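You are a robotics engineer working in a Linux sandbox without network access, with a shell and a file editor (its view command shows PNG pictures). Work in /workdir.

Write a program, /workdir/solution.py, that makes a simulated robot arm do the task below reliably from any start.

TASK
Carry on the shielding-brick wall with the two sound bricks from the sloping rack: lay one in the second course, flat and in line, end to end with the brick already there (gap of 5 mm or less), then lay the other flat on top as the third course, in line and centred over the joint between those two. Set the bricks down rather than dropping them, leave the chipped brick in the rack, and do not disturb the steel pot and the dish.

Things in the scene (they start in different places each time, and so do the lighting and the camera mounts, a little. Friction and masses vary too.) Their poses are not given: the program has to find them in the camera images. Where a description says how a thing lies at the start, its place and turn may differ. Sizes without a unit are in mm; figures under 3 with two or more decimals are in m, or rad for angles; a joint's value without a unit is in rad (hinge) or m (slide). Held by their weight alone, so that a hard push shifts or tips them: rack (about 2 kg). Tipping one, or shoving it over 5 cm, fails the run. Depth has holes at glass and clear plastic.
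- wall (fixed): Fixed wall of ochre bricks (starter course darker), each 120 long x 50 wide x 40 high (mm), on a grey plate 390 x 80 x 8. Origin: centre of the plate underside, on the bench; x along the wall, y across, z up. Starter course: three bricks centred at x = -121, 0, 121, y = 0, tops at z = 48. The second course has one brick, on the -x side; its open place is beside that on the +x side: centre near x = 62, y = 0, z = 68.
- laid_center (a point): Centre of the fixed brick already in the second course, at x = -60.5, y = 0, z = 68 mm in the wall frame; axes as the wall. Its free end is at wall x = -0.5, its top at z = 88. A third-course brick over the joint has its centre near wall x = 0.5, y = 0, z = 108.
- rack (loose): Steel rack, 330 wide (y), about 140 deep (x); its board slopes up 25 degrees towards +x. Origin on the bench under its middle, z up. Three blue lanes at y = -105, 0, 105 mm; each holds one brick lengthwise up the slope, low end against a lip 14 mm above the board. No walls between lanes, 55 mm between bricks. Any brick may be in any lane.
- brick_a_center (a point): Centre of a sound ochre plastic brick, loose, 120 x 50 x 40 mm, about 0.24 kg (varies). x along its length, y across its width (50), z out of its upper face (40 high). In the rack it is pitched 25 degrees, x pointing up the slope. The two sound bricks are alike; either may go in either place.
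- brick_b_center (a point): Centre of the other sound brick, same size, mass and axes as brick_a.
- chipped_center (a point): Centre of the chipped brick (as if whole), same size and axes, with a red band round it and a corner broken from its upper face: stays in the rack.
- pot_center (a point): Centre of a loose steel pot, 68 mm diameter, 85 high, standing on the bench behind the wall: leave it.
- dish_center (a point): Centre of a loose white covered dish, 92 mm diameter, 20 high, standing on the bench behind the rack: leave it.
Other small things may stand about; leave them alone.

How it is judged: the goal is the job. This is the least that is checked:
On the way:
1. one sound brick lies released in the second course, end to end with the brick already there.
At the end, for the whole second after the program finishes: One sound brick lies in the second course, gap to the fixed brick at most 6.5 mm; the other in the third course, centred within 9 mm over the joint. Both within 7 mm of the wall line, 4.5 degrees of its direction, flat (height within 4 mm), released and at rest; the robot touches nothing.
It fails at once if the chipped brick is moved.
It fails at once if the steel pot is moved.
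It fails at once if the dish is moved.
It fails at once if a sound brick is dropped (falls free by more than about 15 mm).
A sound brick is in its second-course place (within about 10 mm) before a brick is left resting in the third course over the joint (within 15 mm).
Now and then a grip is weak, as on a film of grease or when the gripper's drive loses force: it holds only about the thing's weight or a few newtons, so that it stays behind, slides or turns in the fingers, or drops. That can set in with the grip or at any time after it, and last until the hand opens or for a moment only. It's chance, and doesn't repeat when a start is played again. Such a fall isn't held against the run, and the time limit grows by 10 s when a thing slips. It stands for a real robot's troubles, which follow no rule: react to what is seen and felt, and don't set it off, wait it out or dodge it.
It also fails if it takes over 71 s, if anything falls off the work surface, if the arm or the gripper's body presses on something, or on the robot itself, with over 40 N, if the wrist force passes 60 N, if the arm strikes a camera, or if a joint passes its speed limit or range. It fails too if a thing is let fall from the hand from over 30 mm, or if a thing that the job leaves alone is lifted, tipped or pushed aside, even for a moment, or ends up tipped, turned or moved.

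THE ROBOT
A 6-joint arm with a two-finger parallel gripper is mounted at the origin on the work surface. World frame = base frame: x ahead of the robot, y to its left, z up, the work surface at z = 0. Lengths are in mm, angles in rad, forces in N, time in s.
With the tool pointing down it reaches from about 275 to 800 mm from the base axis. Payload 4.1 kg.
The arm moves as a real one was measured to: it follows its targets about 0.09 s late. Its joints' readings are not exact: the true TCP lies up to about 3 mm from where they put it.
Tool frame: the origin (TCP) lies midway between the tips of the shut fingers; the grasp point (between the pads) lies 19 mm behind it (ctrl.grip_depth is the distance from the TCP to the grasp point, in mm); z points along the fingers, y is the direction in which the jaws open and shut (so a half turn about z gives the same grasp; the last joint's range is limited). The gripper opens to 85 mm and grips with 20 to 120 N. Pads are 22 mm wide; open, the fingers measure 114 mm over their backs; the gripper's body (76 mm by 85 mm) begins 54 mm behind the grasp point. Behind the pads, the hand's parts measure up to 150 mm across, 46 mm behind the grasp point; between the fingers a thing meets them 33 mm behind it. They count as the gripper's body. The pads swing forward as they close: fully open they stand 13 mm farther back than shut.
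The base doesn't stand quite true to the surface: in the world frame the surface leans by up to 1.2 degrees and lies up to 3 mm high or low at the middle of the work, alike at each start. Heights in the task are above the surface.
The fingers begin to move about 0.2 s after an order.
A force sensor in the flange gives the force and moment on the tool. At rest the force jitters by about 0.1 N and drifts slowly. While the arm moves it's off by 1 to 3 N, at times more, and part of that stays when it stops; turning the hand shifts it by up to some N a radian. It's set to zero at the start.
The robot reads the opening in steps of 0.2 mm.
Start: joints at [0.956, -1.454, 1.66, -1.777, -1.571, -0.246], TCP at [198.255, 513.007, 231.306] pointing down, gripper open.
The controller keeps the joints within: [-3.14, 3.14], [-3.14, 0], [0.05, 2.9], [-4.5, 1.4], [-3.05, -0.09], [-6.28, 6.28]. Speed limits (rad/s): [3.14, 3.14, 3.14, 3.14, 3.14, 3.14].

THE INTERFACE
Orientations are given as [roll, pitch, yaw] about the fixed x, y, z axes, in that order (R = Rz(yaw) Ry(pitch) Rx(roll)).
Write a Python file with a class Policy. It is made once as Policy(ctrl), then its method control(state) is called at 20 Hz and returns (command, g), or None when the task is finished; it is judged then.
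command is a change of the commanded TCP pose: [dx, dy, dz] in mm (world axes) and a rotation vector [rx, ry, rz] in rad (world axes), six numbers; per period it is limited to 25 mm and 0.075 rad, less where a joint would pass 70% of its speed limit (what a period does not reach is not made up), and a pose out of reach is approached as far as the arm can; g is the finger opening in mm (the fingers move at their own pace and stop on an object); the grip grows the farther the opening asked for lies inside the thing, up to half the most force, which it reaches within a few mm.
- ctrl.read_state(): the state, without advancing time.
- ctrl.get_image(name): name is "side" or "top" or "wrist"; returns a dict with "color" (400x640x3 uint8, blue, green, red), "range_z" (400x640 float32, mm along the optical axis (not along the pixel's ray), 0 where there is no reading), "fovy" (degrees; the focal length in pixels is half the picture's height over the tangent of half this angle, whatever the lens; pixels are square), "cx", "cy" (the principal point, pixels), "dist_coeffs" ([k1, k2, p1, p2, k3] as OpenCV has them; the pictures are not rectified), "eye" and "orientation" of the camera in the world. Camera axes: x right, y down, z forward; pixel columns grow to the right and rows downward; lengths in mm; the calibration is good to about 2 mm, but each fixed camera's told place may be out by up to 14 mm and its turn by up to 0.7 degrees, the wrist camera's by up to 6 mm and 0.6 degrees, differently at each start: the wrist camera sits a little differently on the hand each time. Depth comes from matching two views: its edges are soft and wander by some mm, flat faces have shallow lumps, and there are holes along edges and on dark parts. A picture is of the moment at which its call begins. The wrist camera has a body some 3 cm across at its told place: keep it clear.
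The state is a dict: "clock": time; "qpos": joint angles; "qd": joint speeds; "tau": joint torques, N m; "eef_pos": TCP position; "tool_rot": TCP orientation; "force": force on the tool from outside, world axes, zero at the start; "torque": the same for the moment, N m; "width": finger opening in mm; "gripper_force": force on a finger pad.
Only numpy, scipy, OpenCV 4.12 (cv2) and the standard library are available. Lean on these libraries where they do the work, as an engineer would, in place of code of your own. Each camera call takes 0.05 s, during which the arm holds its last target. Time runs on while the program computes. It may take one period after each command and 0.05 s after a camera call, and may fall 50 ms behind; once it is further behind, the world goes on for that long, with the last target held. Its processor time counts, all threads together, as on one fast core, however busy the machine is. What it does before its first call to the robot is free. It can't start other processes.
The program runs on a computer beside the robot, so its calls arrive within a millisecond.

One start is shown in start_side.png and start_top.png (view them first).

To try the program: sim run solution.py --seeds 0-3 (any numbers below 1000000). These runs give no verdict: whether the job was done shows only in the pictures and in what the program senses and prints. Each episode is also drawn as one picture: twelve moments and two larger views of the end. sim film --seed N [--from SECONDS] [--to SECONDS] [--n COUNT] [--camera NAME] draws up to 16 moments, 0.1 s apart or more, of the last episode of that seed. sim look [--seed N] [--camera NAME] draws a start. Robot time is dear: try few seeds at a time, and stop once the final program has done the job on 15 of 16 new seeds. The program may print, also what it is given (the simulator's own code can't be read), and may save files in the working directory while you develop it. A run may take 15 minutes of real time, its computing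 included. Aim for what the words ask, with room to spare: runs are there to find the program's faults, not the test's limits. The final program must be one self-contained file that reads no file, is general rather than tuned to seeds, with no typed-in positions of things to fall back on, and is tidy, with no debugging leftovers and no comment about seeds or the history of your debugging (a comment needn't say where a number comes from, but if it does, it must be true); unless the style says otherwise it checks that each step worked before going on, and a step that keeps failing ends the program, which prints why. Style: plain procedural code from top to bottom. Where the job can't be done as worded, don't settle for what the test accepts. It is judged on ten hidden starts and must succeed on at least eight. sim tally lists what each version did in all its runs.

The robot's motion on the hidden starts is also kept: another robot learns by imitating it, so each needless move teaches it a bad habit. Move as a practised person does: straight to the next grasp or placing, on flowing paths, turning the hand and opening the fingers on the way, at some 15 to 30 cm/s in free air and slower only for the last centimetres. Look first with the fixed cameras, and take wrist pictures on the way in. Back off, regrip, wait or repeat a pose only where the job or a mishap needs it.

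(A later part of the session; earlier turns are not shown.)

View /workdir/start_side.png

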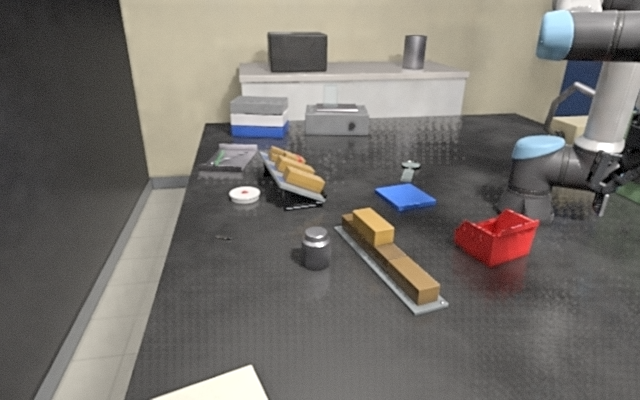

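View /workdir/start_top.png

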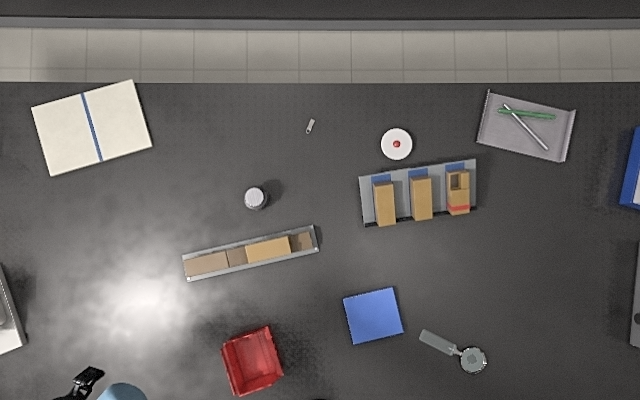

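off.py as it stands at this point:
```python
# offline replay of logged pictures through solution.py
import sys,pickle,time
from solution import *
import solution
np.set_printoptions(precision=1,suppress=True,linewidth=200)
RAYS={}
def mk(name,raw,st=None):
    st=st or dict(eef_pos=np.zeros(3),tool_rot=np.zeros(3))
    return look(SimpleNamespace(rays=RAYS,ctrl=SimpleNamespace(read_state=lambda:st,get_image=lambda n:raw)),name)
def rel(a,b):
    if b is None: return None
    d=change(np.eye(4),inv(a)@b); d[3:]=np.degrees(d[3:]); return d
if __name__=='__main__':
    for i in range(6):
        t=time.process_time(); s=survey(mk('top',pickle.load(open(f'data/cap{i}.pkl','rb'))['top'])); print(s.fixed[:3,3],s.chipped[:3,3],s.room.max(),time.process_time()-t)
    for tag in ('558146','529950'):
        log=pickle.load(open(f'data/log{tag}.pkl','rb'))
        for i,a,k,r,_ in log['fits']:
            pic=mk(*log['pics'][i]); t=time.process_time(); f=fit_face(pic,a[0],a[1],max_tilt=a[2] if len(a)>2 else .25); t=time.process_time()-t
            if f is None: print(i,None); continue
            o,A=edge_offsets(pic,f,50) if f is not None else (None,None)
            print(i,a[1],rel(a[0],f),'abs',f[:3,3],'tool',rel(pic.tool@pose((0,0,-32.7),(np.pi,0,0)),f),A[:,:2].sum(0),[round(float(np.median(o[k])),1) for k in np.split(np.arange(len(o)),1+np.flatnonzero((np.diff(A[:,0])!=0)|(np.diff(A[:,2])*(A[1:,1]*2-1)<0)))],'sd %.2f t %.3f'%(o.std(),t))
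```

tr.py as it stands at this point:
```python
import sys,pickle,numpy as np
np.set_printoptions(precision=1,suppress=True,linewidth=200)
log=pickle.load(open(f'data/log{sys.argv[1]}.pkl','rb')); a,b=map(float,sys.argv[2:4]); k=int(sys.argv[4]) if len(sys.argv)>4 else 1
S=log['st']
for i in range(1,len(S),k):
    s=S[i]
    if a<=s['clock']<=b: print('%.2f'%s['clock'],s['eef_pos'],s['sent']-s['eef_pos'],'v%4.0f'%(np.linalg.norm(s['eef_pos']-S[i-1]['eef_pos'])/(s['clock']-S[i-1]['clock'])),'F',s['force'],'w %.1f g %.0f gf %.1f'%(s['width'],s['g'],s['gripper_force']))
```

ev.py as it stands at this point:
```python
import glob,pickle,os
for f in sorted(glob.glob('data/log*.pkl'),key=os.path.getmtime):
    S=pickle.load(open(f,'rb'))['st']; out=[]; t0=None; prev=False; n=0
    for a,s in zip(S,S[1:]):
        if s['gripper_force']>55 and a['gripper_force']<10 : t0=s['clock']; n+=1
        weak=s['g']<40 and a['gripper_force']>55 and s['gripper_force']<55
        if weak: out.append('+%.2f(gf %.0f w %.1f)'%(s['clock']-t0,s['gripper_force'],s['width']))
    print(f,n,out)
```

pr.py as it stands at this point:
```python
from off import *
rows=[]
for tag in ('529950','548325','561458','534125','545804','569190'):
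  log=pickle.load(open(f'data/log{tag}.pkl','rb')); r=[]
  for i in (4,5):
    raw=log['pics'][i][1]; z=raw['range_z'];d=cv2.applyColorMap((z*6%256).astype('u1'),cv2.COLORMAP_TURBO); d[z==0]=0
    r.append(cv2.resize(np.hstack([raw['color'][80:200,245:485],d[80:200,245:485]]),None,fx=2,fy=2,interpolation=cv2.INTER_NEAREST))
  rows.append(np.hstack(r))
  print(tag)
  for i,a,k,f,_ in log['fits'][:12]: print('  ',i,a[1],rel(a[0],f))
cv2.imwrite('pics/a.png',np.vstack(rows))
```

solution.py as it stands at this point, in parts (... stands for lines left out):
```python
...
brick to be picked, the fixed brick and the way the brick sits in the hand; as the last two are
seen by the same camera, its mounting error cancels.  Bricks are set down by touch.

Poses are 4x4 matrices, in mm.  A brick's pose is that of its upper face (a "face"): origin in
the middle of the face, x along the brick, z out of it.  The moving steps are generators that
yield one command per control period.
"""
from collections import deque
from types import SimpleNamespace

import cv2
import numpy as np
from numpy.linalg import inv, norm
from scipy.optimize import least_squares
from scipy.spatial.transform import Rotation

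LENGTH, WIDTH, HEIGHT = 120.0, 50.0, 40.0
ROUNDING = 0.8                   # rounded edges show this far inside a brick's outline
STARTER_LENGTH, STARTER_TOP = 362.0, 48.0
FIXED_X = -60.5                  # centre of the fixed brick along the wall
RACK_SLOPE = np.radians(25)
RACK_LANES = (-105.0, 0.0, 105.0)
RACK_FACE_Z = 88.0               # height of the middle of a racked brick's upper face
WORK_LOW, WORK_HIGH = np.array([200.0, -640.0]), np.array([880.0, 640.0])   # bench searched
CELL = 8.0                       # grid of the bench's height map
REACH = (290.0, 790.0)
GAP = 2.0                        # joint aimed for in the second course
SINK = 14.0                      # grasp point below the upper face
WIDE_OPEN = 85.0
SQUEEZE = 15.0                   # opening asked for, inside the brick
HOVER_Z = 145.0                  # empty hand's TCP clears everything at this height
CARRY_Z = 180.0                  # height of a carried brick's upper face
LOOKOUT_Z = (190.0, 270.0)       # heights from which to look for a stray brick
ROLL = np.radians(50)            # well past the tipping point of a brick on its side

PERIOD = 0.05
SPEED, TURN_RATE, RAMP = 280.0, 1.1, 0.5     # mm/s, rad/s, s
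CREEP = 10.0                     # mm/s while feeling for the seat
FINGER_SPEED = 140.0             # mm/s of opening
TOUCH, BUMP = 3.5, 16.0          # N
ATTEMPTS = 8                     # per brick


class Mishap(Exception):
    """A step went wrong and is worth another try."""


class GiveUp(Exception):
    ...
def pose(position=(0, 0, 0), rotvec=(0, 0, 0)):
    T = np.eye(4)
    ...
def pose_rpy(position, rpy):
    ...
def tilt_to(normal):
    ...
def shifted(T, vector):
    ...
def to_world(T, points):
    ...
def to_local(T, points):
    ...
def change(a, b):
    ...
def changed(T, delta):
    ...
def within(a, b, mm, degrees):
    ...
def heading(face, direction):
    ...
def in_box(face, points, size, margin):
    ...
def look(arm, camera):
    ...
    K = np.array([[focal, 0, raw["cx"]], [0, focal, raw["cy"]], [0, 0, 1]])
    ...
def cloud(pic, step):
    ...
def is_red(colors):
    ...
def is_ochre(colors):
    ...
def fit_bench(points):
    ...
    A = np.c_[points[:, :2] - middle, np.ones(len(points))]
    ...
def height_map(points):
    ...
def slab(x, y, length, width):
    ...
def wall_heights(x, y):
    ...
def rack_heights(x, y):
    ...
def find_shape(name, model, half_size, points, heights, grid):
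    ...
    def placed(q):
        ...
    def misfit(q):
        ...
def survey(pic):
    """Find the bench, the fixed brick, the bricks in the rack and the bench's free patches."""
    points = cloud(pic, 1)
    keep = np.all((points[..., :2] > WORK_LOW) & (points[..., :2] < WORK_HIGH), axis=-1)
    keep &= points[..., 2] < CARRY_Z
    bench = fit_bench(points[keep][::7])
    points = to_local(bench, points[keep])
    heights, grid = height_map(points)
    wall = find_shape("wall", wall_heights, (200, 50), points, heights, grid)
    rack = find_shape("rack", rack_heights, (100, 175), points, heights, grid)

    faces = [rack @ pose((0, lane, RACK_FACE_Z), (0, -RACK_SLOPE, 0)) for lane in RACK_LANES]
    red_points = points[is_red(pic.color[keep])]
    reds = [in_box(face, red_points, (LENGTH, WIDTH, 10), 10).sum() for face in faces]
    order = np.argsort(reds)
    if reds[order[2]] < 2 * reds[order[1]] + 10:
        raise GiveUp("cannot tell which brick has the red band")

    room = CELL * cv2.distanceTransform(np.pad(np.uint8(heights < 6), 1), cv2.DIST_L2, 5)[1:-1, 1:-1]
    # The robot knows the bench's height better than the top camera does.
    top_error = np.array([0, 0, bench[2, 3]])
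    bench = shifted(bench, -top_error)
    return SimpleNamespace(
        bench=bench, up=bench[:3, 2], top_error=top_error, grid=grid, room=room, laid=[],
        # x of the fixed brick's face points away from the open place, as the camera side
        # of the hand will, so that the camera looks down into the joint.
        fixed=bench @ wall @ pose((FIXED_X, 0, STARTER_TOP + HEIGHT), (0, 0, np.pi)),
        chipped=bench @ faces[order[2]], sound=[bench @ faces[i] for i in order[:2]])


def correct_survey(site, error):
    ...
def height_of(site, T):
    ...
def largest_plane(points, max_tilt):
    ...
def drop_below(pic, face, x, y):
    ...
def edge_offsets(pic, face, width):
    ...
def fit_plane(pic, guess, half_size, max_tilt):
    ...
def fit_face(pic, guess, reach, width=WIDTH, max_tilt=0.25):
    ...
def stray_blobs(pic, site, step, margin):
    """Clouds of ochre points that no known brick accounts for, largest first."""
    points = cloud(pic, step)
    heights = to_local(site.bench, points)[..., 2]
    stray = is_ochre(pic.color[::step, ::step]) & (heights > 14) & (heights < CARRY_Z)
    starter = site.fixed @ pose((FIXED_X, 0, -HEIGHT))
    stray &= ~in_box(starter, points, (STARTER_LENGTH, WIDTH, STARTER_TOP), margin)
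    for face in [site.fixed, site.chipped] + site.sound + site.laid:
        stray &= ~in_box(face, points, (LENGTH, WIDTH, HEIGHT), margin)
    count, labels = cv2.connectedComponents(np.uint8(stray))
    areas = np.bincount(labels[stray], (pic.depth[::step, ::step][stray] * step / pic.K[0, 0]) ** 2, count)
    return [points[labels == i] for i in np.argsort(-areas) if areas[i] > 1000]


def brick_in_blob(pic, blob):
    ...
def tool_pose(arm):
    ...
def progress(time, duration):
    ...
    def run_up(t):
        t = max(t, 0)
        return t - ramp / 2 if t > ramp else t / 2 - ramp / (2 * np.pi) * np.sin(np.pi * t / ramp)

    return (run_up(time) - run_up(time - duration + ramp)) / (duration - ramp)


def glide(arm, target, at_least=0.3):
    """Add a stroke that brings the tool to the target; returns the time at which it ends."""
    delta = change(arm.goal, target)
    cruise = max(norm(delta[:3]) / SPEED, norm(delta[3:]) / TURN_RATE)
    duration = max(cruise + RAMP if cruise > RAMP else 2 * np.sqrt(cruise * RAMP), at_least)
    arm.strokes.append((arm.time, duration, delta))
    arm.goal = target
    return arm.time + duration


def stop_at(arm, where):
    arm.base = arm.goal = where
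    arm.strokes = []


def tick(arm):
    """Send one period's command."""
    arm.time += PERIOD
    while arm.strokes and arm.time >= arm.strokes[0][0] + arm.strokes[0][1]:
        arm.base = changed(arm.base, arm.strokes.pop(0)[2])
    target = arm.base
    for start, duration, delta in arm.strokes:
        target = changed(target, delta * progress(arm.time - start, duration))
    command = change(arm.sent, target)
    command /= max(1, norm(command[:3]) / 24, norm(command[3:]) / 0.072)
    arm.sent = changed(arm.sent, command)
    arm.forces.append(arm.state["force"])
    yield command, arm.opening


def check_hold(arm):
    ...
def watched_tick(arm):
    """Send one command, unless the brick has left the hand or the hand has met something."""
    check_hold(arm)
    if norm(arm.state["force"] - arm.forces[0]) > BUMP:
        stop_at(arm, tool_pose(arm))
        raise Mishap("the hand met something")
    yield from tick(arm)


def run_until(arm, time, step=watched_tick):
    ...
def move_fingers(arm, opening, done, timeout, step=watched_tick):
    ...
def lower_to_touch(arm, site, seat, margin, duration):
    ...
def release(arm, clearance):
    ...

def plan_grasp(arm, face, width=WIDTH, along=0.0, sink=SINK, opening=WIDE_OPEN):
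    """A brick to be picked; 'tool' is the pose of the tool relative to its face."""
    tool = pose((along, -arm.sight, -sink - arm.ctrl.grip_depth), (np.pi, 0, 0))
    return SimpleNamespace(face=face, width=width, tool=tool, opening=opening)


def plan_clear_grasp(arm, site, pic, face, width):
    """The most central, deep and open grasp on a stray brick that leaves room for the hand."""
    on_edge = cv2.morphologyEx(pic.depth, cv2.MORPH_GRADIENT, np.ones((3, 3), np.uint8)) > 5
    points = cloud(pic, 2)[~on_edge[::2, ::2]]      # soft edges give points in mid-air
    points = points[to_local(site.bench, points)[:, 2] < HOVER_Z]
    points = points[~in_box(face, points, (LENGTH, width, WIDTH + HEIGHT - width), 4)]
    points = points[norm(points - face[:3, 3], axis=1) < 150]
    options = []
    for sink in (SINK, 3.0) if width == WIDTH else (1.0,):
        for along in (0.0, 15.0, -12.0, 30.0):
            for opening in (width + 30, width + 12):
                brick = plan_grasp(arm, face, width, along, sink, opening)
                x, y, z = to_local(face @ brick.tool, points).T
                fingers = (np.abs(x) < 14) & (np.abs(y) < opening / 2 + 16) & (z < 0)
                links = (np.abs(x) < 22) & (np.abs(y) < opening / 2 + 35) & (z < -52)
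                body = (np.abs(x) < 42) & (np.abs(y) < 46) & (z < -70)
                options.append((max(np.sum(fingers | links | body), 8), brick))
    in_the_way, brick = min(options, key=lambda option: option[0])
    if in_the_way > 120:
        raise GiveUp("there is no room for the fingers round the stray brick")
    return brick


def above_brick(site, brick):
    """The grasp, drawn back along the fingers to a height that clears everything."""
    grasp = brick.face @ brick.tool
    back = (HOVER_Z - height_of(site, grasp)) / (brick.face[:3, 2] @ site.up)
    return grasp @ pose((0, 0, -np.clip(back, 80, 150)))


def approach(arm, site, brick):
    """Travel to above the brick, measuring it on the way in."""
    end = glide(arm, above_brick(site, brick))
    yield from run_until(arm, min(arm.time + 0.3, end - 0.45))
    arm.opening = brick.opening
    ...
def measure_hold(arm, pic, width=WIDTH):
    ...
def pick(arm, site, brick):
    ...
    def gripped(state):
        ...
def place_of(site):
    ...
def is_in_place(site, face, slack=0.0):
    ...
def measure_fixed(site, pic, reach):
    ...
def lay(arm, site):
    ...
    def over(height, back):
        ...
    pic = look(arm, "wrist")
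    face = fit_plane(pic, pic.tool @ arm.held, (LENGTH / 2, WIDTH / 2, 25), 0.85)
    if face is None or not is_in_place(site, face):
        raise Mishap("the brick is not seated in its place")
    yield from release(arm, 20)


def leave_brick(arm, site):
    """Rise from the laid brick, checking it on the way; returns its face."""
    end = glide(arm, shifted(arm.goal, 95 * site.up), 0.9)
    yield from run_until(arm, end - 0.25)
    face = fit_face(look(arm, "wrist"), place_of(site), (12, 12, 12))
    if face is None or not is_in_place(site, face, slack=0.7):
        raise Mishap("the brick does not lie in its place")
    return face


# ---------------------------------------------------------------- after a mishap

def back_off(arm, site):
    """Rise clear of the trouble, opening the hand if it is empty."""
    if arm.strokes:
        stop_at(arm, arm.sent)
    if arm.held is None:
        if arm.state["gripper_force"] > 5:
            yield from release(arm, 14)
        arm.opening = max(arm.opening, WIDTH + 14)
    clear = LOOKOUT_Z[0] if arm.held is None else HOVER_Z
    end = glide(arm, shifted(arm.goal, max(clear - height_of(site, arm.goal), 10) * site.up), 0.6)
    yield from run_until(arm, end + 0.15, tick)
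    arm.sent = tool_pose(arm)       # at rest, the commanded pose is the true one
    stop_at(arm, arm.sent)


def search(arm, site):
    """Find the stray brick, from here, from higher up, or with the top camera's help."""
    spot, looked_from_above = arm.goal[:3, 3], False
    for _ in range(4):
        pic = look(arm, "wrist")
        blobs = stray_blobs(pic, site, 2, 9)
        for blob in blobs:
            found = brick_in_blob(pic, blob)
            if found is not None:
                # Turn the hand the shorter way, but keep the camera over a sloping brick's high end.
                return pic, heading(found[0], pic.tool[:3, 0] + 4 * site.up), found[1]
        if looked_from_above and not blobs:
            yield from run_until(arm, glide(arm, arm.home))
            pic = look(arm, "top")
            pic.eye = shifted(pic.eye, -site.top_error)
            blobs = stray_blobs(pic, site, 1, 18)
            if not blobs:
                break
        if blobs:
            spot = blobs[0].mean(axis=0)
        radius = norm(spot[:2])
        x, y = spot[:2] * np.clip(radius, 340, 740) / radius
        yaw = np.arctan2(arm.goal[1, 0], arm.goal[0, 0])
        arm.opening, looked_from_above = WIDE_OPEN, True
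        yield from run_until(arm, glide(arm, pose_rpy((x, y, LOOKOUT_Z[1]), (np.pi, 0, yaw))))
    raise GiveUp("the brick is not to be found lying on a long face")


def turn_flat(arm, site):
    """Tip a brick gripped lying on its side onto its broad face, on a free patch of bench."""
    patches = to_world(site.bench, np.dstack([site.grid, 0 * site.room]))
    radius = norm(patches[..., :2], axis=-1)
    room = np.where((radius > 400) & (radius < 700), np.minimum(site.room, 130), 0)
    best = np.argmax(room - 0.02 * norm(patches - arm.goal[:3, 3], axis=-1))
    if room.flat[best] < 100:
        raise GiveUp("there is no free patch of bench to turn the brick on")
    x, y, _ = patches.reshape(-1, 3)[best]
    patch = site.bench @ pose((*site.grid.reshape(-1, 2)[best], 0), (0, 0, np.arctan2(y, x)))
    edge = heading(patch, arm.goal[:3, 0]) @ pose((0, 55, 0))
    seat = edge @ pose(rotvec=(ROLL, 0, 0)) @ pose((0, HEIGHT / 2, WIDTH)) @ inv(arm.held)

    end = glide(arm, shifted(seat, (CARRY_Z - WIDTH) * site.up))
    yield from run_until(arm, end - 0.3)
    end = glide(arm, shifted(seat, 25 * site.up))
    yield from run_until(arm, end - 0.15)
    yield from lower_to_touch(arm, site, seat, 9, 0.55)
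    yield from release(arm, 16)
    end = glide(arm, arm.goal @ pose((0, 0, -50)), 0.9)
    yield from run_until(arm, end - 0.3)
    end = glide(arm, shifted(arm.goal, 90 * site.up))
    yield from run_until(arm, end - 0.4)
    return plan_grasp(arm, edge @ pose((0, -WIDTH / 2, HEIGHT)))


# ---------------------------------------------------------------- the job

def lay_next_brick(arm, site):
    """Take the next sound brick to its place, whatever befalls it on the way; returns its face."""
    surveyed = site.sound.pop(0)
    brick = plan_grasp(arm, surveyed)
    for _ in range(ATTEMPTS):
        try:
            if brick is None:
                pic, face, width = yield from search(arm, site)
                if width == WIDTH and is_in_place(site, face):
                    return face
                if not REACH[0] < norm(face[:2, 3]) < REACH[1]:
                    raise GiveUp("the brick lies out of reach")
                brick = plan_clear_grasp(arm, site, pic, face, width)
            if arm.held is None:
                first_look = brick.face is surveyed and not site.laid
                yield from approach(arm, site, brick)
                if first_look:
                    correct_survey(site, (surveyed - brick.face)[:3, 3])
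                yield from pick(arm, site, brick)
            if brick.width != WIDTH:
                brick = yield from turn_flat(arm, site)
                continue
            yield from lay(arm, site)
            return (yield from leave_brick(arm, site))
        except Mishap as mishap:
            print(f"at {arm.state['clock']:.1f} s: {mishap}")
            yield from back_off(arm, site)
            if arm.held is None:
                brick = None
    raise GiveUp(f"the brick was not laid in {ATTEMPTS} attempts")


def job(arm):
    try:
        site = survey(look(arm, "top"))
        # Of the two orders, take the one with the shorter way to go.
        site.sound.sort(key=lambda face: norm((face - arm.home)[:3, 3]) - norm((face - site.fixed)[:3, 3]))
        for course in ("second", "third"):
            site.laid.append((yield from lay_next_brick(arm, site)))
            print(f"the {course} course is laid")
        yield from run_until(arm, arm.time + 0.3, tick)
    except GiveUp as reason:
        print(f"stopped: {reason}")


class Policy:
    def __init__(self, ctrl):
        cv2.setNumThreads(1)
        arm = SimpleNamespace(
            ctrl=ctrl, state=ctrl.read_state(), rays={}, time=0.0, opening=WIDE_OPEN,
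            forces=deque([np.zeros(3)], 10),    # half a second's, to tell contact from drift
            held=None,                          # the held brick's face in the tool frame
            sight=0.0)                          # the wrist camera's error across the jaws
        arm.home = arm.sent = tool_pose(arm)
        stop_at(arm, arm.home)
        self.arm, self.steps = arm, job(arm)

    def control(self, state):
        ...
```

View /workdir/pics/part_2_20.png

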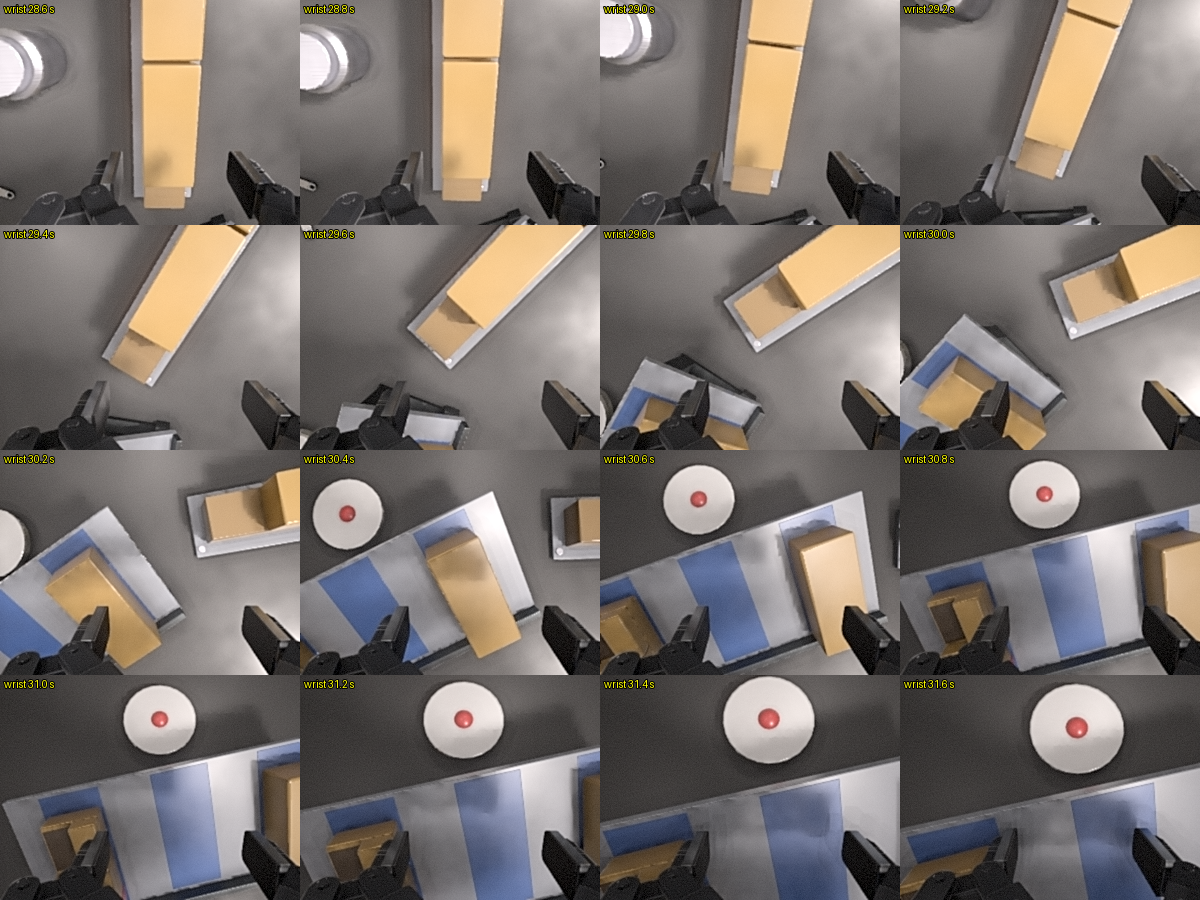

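```bash
cd /workdir; python3 - <<'E'
s=open('solution.py').read()
def rep(a,b):
    global s
    assert s.count(a)==1,a
    s=s.replace(a,b)
def between(a,b,new):
    global s
    i=s.index(a); j=s.index(b,i); s=s[:i]+new+s[j:]
between('def glide(','def stop_at','''def glide(arm, target, at_least=0.3):
    """Add a stroke that brings the tool to the target; returns the time at which it ends."""
    delta = change(arm.goal, target)
    # Turn the long way round if the short way would wind the last joint near its limit.
    unwind = np.zeros(6)
    if abs(delta[5]) > 1 and abs(arm.state["qpos"][5] - delta[5]) > 4.2:
        unwind[5] = -2 * np.pi * np.sign(delta[5])
    cruise = max(norm(delta[:3]) / SPEED, norm((delta + unwind)[3:]) / TURN_RATE)
    duration = max(cruise + RAMP if cruise > RAMP else 2 * np.sqrt(cruise * RAMP), at_least)
    arm.strokes += [(arm.time, duration, part) for part in (delta, unwind) if part.any()]
    arm.goal = target
    return arm.time + duration


''')
rep('''    arm.forces.append(arm.state["force"])
    yield command''','''    arm.trail.append(arm.sent[:3, 3])
    arm.forces.append(arm.state["force"])
    yield command''')
rep('''    """Send one command, unless the brick has left the hand or the hand has met something."""
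''','''    """Send one command, unless the brick is lost, the hand meets something or the arm strays."""
''')
rep('''        raise Mishap("the hand met something")
''','''        raise Mishap("the hand met something")
    if norm(np.array(arm.trail) - arm.state["eef_pos"], axis=1).min() > 12:
        stop_at(arm, arm.sent)
        raise Mishap("the arm does not follow its path")
''')
between('def plan_clear_grasp','def above_brick','''def plan_clear_grasp(arm, site, pic, face, width):
    """The most central, deep and open grasp on a stray brick that leaves room for the hand."""
    on_edge = cv2.morphologyEx(pic.depth, cv2.MORPH_GRADIENT, np.ones((3, 3), np.uint8)) > 5
    points = cloud(pic, 2)[~on_edge[::2, ::2]]      # soft edges give points in mid-air
    points = points[to_local(site.bench, points)[:, 2] < HOVER_Z]
    points = points[norm(points - face[:3, 3], axis=1) < 150]
    points = points[~in_box(face, points, (LENGTH, width, WIDTH + HEIGHT - width), 4)]
    # Turn the hand little, but keep the camera over a sloping brick's high end.
    face = heading(face, pic.tool[:3, 0] + site.fixed[:3, 0] + 6 * site.up)
    options = []
    for sink, along, spare in product((SINK, 3) if width == WIDTH else (1,),
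                                      (0, 15, -15, 30, -30, 42, -42), (30, 12)):
        # The camera must be over the nearer end to see it in the hand.
        turned = face @ pose(rotvec=(0, 0, np.pi * (along < 0)))
        brick = plan_grasp(arm, turned, width, abs(along), sink, width + spare)
        x, y, z = to_local(turned @ brick.tool, points).T
        fingers = (np.abs(x) < 15) & (np.abs(y) < brick.opening / 2 + 17) & (z < 0)
        links = (np.abs(x) < 22) & (np.abs(y) < brick.opening / 2 + 35) & (z < -52)
        body = (np.abs(x) < 42) & (np.abs(y) < 46) & (z < -70)
        camera = (np.abs(x - 80) < 25) & (np.abs(y + 16) < 30) & (z < -115)
        options.append((np.sum(fingers | links | body | camera), brick))
        if options[-1][0] < 8:
            break
    in_the_way, brick = min(options, key=lambda option: option[0])
    if in_the_way > 150:
        raise GiveUp("there is no room for the fingers round the stray brick")
    return brick


''')
rep("from collections import deque\n","from collections import deque\nfrom itertools import product\n")
between('def leave_brick','# ---------------------------------------------------------------- after','''def above_place(arm, site, height):
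    """Tool pose over the next brick's place, turned as for laying."""
    return place_of(site) @ pose((0, 0, height)) @ plan_grasp(arm, None).tool


def leave_brick(arm, site):
    """Rise from the laid brick, checking it on the way; returns its face."""
    end = glide(arm, above_place(arm, site, 95), 0.9)
    yield from run_until(arm, end - 0.25)
    face = fit_face(look(arm, "wrist"), place_of(site), (12, 12, 12))
    if face is None or not is_in_place(site, face, slack=0.7):
        raise Mishap("the brick does not lie in its place")
    return face


''')
between('def search(','def turn_flat','''def check_second_course(site, pic):
    """Strike the laid brick off the list if it is seen to have been knocked out of place."""
    before = site.laid.pop()
    face = fit_face(pic, before, (20, 20, 12))
    drop = drop_below(pic, before, *np.mgrid[-55:56, -20:21])
    if face is not None and is_in_place(site, face, slack=0.7):
        site.laid.append(face)
    elif face is None and np.mean(drop > 8) < 0.05:     # covered, but not seen to have moved
        site.laid.append(before)
    else:
        print("the brick in the second course was knocked out of place")


def search(arm, site):
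    """Find the stray brick, from here, from higher up, or with the top camera's help."""
    spot, looked_from_above = arm.goal[:3, 3], False
    at_wall = norm((arm.goal - place_of(site))[:2, 3]) < 240
    if at_wall:
        yield from run_until(arm, glide(arm, above_place(arm, site, 100 if site.laid else 135)))
    pic = look(arm, "wrist")
    if at_wall and site.laid:
        check_second_course(site, pic)
    for _ in range(4):
        blobs = stray_blobs(pic, site, 2, 9)
        for blob in blobs:
            found = brick_in_blob(pic, blob)
            if found is not None:
                return pic, *found
        pointing_down = (np.pi, 0, np.arctan2(arm.goal[1, 0], arm.goal[0, 0]))
        if looked_from_above and not blobs:
            yield from run_until(arm, glide(arm, pose_rpy(arm.home[:3, 3], pointing_down)))
            pic = look(arm, "top")
            pic.eye = shifted(pic.eye, -site.top_error)
            blobs = stray_blobs(pic, site, 1, 18)
            if not blobs:
                break
        if blobs:
            spot = blobs[0].mean(axis=0)
        radius = norm(spot[:2])
        x, y = spot[:2] * np.clip(radius, 340, 740) / radius
        arm.opening, looked_from_above = WIDE_OPEN, True
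        yield from run_until(arm, glide(arm, pose_rpy((x, y, LOOKOUT_Z[1]), pointing_down)))
        pic = look(arm, "wrist")
    raise GiveUp("the brick is not to be found lying on a long face")


''')
rep('''"""Clouds of ochre points that no known brick accounts for, largest first."""''','''"""Clouds of ochre points that no known brick accounts for, nearest the joint first."""''')
rep('''    return [points[labels == i] for i in np.argsort(-areas) if areas[i] > 1000]
''','''    blobs = [points[labels == i] for i in np.flatnonzero(areas > 1000)]
    return sorted(blobs, key=lambda blob: norm(blob.mean(axis=0) - place_of(site)[:3, 3]))
''')
rep("nearest the joint first","nearest the place first")
rep("heading(patch, arm.goal[:3, 0])","heading(patch, arm.goal[:3, 0] + site.fixed[:3, 0])")
between('def lay_next_brick','class Policy','''def lay_next_brick(arm, site):
    """Take a sound brick to the next place, whatever befalls it on the way; returns its face."""
    brick = plan_grasp(arm, site.sound.pop(0)) if site.sound else None
    while site.mishaps < MAX_MISHAPS:
        try:
            if brick is None:
                pic, face, width = yield from search(arm, site)
                if width == WIDTH and is_in_place(site, face):
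                    return face
                if not REACH[0] < norm(face[:2, 3]) < REACH[1]:
                    raise GiveUp("the brick lies out of reach")
                brick = plan_clear_grasp(arm, site, pic, face, width)
            if arm.held is None:
                expected = brick.face
                yield from approach(arm, site, brick)
                if not site.laid and not site.mishaps:
                    correct_survey(site, (expected - brick.face)[:3, 3])
                yield from pick(arm, site, brick)
            if brick.width != WIDTH:
                brick = yield from turn_flat(arm, site)
                continue
            yield from lay(arm, site)
            return (yield from leave_brick(arm, site))
        except Mishap as mishap:
            print(f"at {arm.state['clock']:.1f} s: {mishap}")
            site.mishaps += 1
            yield from back_off(arm, site)
            if arm.held is None:
                brick = None
    raise GiveUp(f"{MAX_MISHAPS} steps have gone wrong")


def job(arm):
    try:
        site = survey(look(arm, "top"))
        # Of the two orders, take the one with the shorter way to go.
        site.sound.sort(key=lambda face: norm((face - arm.home)[:3, 3]) - norm((face - site.fixed)[:3, 3]))
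        while len(site.laid) < 2:
            face = yield from lay_next_brick(arm, site)
            site.laid.append(heading(face, site.fixed[:3, 0]))
            print(f"course {len(site.laid) + 1} is laid")
        yield from run_until(arm, arm.time + 0.3, tick)
    except GiveUp as reason:
        print(f"stopped: {reason}")


''')
rep("ATTEMPTS = 8                     # per brick","MAX_MISHAPS = 9")
rep("room=room, laid=[],","room=room, laid=[], mishaps=0,")
rep("        stop_at(arm, arm.home)\n","        arm.trail = deque([arm.home[:3, 3]], 5)     # the last positions sent\n        stop_at(arm, arm.home)\n")
rep('''    arm.sent = tool_pose(arm)       # at rest, the commanded pose is the true one
''','''    arm.sent = tool_pose(arm)       # at rest, the commanded pose is the true one
    arm.trail.append(arm.sent[:3, 3])
''')
open('solution.py','w').write(s)
E
cat > sv.py <<'E'
from off import *
import glob,solution
ls=solution.least_squares; E=[]
def L(*a,**k):
    r=ls(*a,**k); E.append(round(np.mean(abs(r.fun)),1)); return r
solution.least_squares=L
ib=solution.in_box
def I(*a):
    r=ib(*a); E.append(int(r.sum())); return r
solution.in_box=I
for f in sorted(glob.glob('data/log*.pkl')):
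    log=pickle.load(open(f,'rb')); E.clear(); s=survey(mk(*log['pics'][0]))
    S=log['st']; P=np.array([x['sent'] for x in S]); dev=max(norm(P[max(0,i-4):i+1]-S[i]['eef_pos'],axis=1).min() for i in range(len(S)))
    print(f[8:14],[float(e) for e in E],s.fixed[:3,3],'%.0f'%np.degrees(np.arctan2(s.fixed[1,0],s.fixed[0,0])),s.chipped[:3,3],'%.0f'%np.degrees(np.arctan2(s.chipped[1,0],s.chipped[0,0])),'track %.1f'%dev)
E
python3 sv.py; cat solution.py hook.py drop.py > devd.py; sim run devd.py --seeds 16,20 | grep -v 'place . 0.0'
```

```text
526943 [5.5, 4.8, 0.0, 121.0, 0.0] [ 616.5 -329.1   94.9] -96 [523.5 142.1  85.1] -14 track 6.1
529950 [5.2, 5.6, 0.0, 0.0, 134.0] [ 581.9 -271.7   90.4] -79 [442.3 362.9  85.2] 16 track 6.1
534125 [5.1, 4.6, 114.0, 0.0, 0.0] [555.1 266.   83.5] -101 [ 615.2 -225.5   91.1] 5 track 6.1
537673 [5.1, 5.6, 125.0, 0.0, 0.0] [517.1  73.3  86.8] -101 [ 472.4 -406.1   97.2] -1 track 6.2
538655 [5.0, 5.6, 0.0, 135.0, 0.0] [ 499.8 -192.7   93.7] -94 [625.5 226.9  81.2] 25 track 6.1
545804 [4.6, 4.7, 0.0, 132.0, 0.0] [ 473.5 -320.5   94.4] -96 [475.1 238.   84.1] -11 track 6.1
546866 [5.4, 6.4, 0.0, 0.0, 122.0] [559.4  99.5  86.3] -101 [ 664.5 -207.    89.6] -21 track 6.2
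548325 [5.2, 5.5, 0.0, 0.0, 118.0] [593.1 237.3  83.8] -101 [ 643.3 -116.6   89.8] -11 track 6.2
549210 [4.7, 5.1, 0.0, 0.0, 120.0] [ 477.9 -253.1   91.4] -98 [685.4 297.7  84. ] -34 track 6.1
550472 [5.2, 5.2, 0.0, 0.0, 129.0] [ 551.9 -350.1   95.5] -83 [603.2 284.7  81.6] 23 track 6.1
557674 [4.6, 4.6, 0.0, 0.0, 110.0] [ 529.2 -340.2   92.2] -101 [634.3 295.1  83.9] 15 track 6.1
558146 [5.1, 4.3, 131.0, 0.0, 0.0] [572.  242.2  83.5] -102 [ 531.  -247.    92.5] 10 track 6.1
561458 [5.2, 5.6, 0.0, 115.0, 0.0] [ 488.8 -255.4   95.5] -88 [445.2 205.2  83.1] 19 track 6.1
564979 [5.2, 5.9, 134.0, 0.0, 0.0] [ 534.8 -339.9   95.4] -81 [547.  187.3  83.9] -3 track 6.1
565262 [4.8, 5.1, 0.0, 0.0, 139.0] [550.6 164.6  84.3] -83 [ 565.  -147.2   91.1] -27 track 6.2
566581 [5.2, 5.6, 131.0, 0.0, 0.0] [539.5 276.6  84.9] -100 [ 632.7 -284.6   91.4] -6 track 6.2
568349 [5.4, 5.6, 0.0, 0.0, 130.0] [639.  154.2  84.5] -93 [ 538.3 -173.1   90.7] 5 track 6.2
569190 [4.8, 5.7, 0.0, 0.0, 118.0] [574.5 154.9  83.8] -93 [ 545.4 -144.7   91.8] 11 track 6.2
570007 [5.4, 5.4, 0.0, 0.0, 142.0] [ 457.7 -181.8   90.2] -96 [689.  362.3  83.6] -11 track 6.1
571984 [5.2, 4.1, 114.0, 0.0, 0.0] [ 659.1 -166.6   90.6] -100 [504.7  51.3  87.2] 12 track 6.1
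572540 [5.2, 4.4, 118.0, 0.0, 0.0] [635.  116.3  86.1] -99 [ 546.9 -253.5   90.5] 19 track 6.1
seed 16: ran (36.28 s, 0.23 s of it while the program computed)
  peaks (forces smoothed over 0.04 s; joint_speed as a share of its limit): {'wrist_N': 13.35, 'joint_speed': 0.41}
  printed:
       place 0 0.7 [-0.  -1.   0.6  0.1  0.2  0.3] True
    course 2 is laid
       forced drop, grip 2 after 1.8499999999999996
    at 14.1 s: the brick slipped out of the fingers
       place 0 0.7 [ 0.3 -4.8  1.3 -0.1  0.2 -0.2] False
    the brick in the second course was knocked out of place
       blobs [(3049, array([518. , -59.6,  93.5])), (2924, array([657.7, -58.8,  43.7]))]
       grasp 50.0 [  0.   -0.9 -32.7] 80.0 tilt 1 [518.3 -59.9  95.5]
       place 0 0.7 [-0.1 -0.7  0.6 -0.1  0.2  0. ] True
    course 2 is laid
       place 0 0.7 [ 0.8 -1.   1.2 -0.2  0.2  0.2] True
       blobs [(2865, array([657.6, -58.9,  43.9]))]
       blobs [(2238, array([662.5, -55. ,  44.3]))]
       grasp 50.0 [ 42.   -1.  -32.7] 62.0 tilt 1 [662.7 -53.3  47.2]
    at 25.2 s: the hand met something
       fit 19 28.18 (24, 8, 30) None
    at 28.2 s: the brick is not to be seen in the hand
       fit 20 29.18 (24, 8, 30) None
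    at 29.2 s: the brick is not to be seen in the hand
       fit 21 30.18 (24, 8, 30) None
    at 30.2 s: the brick is not to be seen in the hand
       fit 22 31.18 (24, 8, 30) None
    at 31.2 s: the brick is not to be seen in the hand
       fit 23 32.18 (24, 8, 30) None
    at 32.2 s: the brick is not to be seen in the hand
       fit 24 33.18 (24, 8, 30) None
    at 33.2 s: the brick is not to be seen in the hand
       fit 25 34.18 (24, 8, 30) None
    at 34.2 s: the brick is not to be seen in the hand
    stopped: 9 steps have gone wrong
    log 538655 clock 34.9833 weak ticks 4
seed 20: ran (29.37 s, 0.27 s of it while the program computed)
  peaks (forces smoothed over 0.04 s; joint_speed as a share of its limit): {'wrist_N': 11.65, 'joint_speed': 0.3}
  printed:
       forced drop, grip 1 after 1.6500000000000004
    at 5.4 s: the brick slipped out of the fingers
       blobs [(1488, array([491. , -48.4,  40. ]))]
       (blinded)
       blobs [(2188, array([497.9, -17.2,  39.9]))]
       (blinded)
       blobs [(866, array([494.8, -13.2,  41.3]))]
       blobs [(2083, array([494.7, -16.6,  41.4]))]
       grasp 50.0 [  0.    0.4 -32.7] 80.0 tilt 1 [495.2 -13.3  43. ]
       place 0 0.7 [-0.5 -0.3  0.2  0.1  0.1 -0. ] True
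    course 2 is laid
       place 1 0.7 [-0.5 -0.2  0.6 -0.   0.1 -0. ] True
    course 3 is laid
    log 567660 clock 28.0667 weak ticks 5
seed 16 drawn, picture: /workdir/pics/film_35_16.png
seed 20 drawn, picture: /workdir/pics/film_35_20.png
2 run
```

```bash
cd /workdir; python3 tr.py 538655 24.7 25.6; cat > s16.py <<'E'
from off import *
log=pickle.load(open('data/log538655.pkl','rb'))
rows=[]
for i in (17,18,19):
    raw=log['pics'][i][1]; z=raw['range_z'];d=cv2.applyColorMap((z*4%256).astype('u1'),cv2.COLORMAP_TURBO); d[z==0]=0
    rows.append(np.hstack([raw['color'],d]))
cv2.imwrite('pics/a.png',np.vstack(rows))
i,a,k,f,_=[x for x in log['fits'] if x[0]==19][0]; pic=mk(*log['pics'][19])
p=fit_plane(pic,a[0],np.array([84,33,30]),.85); print(rel(a[0],p)); o,A=edge_offsets(pic,p,50); print(np.c_[o,A])
E
python3 s16.py
```

View /workdir/pics/a.png

```text
24.73 [622.3 -52.2  57.6] [ -0.1  -0.2 -18.3] v 258 F [ 3.1  3.8 -0. ] w 62.1 g 62 gf 0.0
24.78 [622.2 -52.3  45.8] [  0.1  -0.2 -15.6] v 236 F [ 1.7  3.  -0.6] w 62.1 g 62 gf 0.0
24.83 [622.  -52.4  35.6] [  0.2  -0.2 -12.4] v 203 F [ 2.1  3.9 -1.4] w 62.1 g 62 gf 0.0
24.88 [621.9 -52.5  27.5] [ 0.3 -0.1 -9. ] v 164 F [ 1.4  2.7 -0.3] w 62.1 g 62 gf 0.0
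24.93 [621.9 -52.5  21.4] [ 0.3 -0.1 -5.8] v 122 F [ 2.   2.8 -1.1] w 62.1 g 62 gf 0.0
24.98 [621.9 -52.6  17.4] [ 0.3 -0.1 -3.1] v  78 F [ 2.1  3.2 -0.6] w 62.1 g 35 gf 0.0
25.03 [621.9 -52.6  15.1] [ 0.3 -0.1 -1.2] v  46 F [ 1.4  3.1 -0.9] w 62.1 g 35 gf 0.0
25.08 [621.9 -52.6  14.1] [ 0.3 -0.1 -0.1] v  21 F [2.2 3.2 0.1] w 62.1 g 35 gf 0.0
25.13 [622.  -52.6  13.8] [ 0.2 -0.   0.1] v   6 F [2.2 3.4 0.2] w 62.1 g 35 gf 0.0
25.18 [622.1 -52.6  13.8] [ 0.1 -0.   0.1] v   1 F [2.2 3.  0.5] w 56.1 g 35 gf 0.0
25.23 [622.2 -52.7  13.9] [0.  0.1 0.1] v   3 F [-9.7  6.6 36.3] w 49.3 g 35 gf 51.9
25.28 [622.4 -52.7  14.2] [-0.2  0.  -0.2] v   8 F [2.3 3.5 4.1] w 49.0 g 35 gf 64.6
25.33 [622.4 -52.7  14.3] [-0.2  0.   0.5] v   1 F [2.8 3.2 0.8] w 49.0 g 35 gf 64.6
25.38 [622.1 -52.7  14.5] [0.1 0.  2.4] v   8 F [ 1.4  3.1 -2.7] w 49.0 g 35 gf 64.1
25.43 [621.8 -52.5  15.7] [0.4 0.  5.2] v  25 F [ 1.2  3.3 -3.7] w 49.0 g 35 gf 64.0
25.48 [621.7 -52.4  18.6] [0.5 0.1 8.3] v  57 F [ 2.   3.2 -3.9] w 49.0 g 35 gf 64.0
25.53 [621.7 -52.3  23.3] [ 0.6  0.1 11.7] v  96 F [ 2.8  3.8 -4.9] w 49.0 g 35 gf 64.0
25.58 [621.7 -52.1  30.2] [ 0.6  0.3 15.1] v 138 F [ 1.9  3.3 -4.7] w 49.0 g 35 gf 64.0
[ 0.  -0.  -1.   0.1  0.2  0. ]
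[[ -0.3   1.    0.   20.2]
 [ -0.5   1.    0.   18.2]
 [ -0.5   1.    0.   16.2]
 [ -0.5   1.    0.   14.2]
 [ -0.5   1.    0.   12.2]
 [ -0.5   1.    0.   10.2]
 [ -1.    1.    0.    8.2]
 [ -0.8   1.    0.    6.2]
 [  0.4   1.    0.    4.2]
 [  0.2   1.    0.    2.2]
 [ -0.    1.    0.    0.2]
 [ -0.    1.    0.   -1.8]
 [ -0.5   1.    0.   -3.8]
 [  0.2   1.    0.   -5.8]
 [ -0.5   1.    0.   -7.8]
 [ -0.    1.    0.   -9.8]
 [  0.2   1.    0.  -11.8]
 [  0.2   1.    0.  -15.8]
 [ -0.    1.    0.  -17.8]
 [  0.2   1.    0.  -19.8]
 [  6.1   0.    1.   52.8]
 [  5.4   0.    1.   54.8]
 [ -0.    0.    1.   22.8]
 [  0.4   0.    1.   24.8]
 [  0.6   0.    1.   26.8]
 [  0.9   0.    1.   28.8]
 [  0.6   0.    1.   30.8]
 [ -6.6   0.    1.   52.8]
 [ -1.1   0.    1.   54.8]]
```

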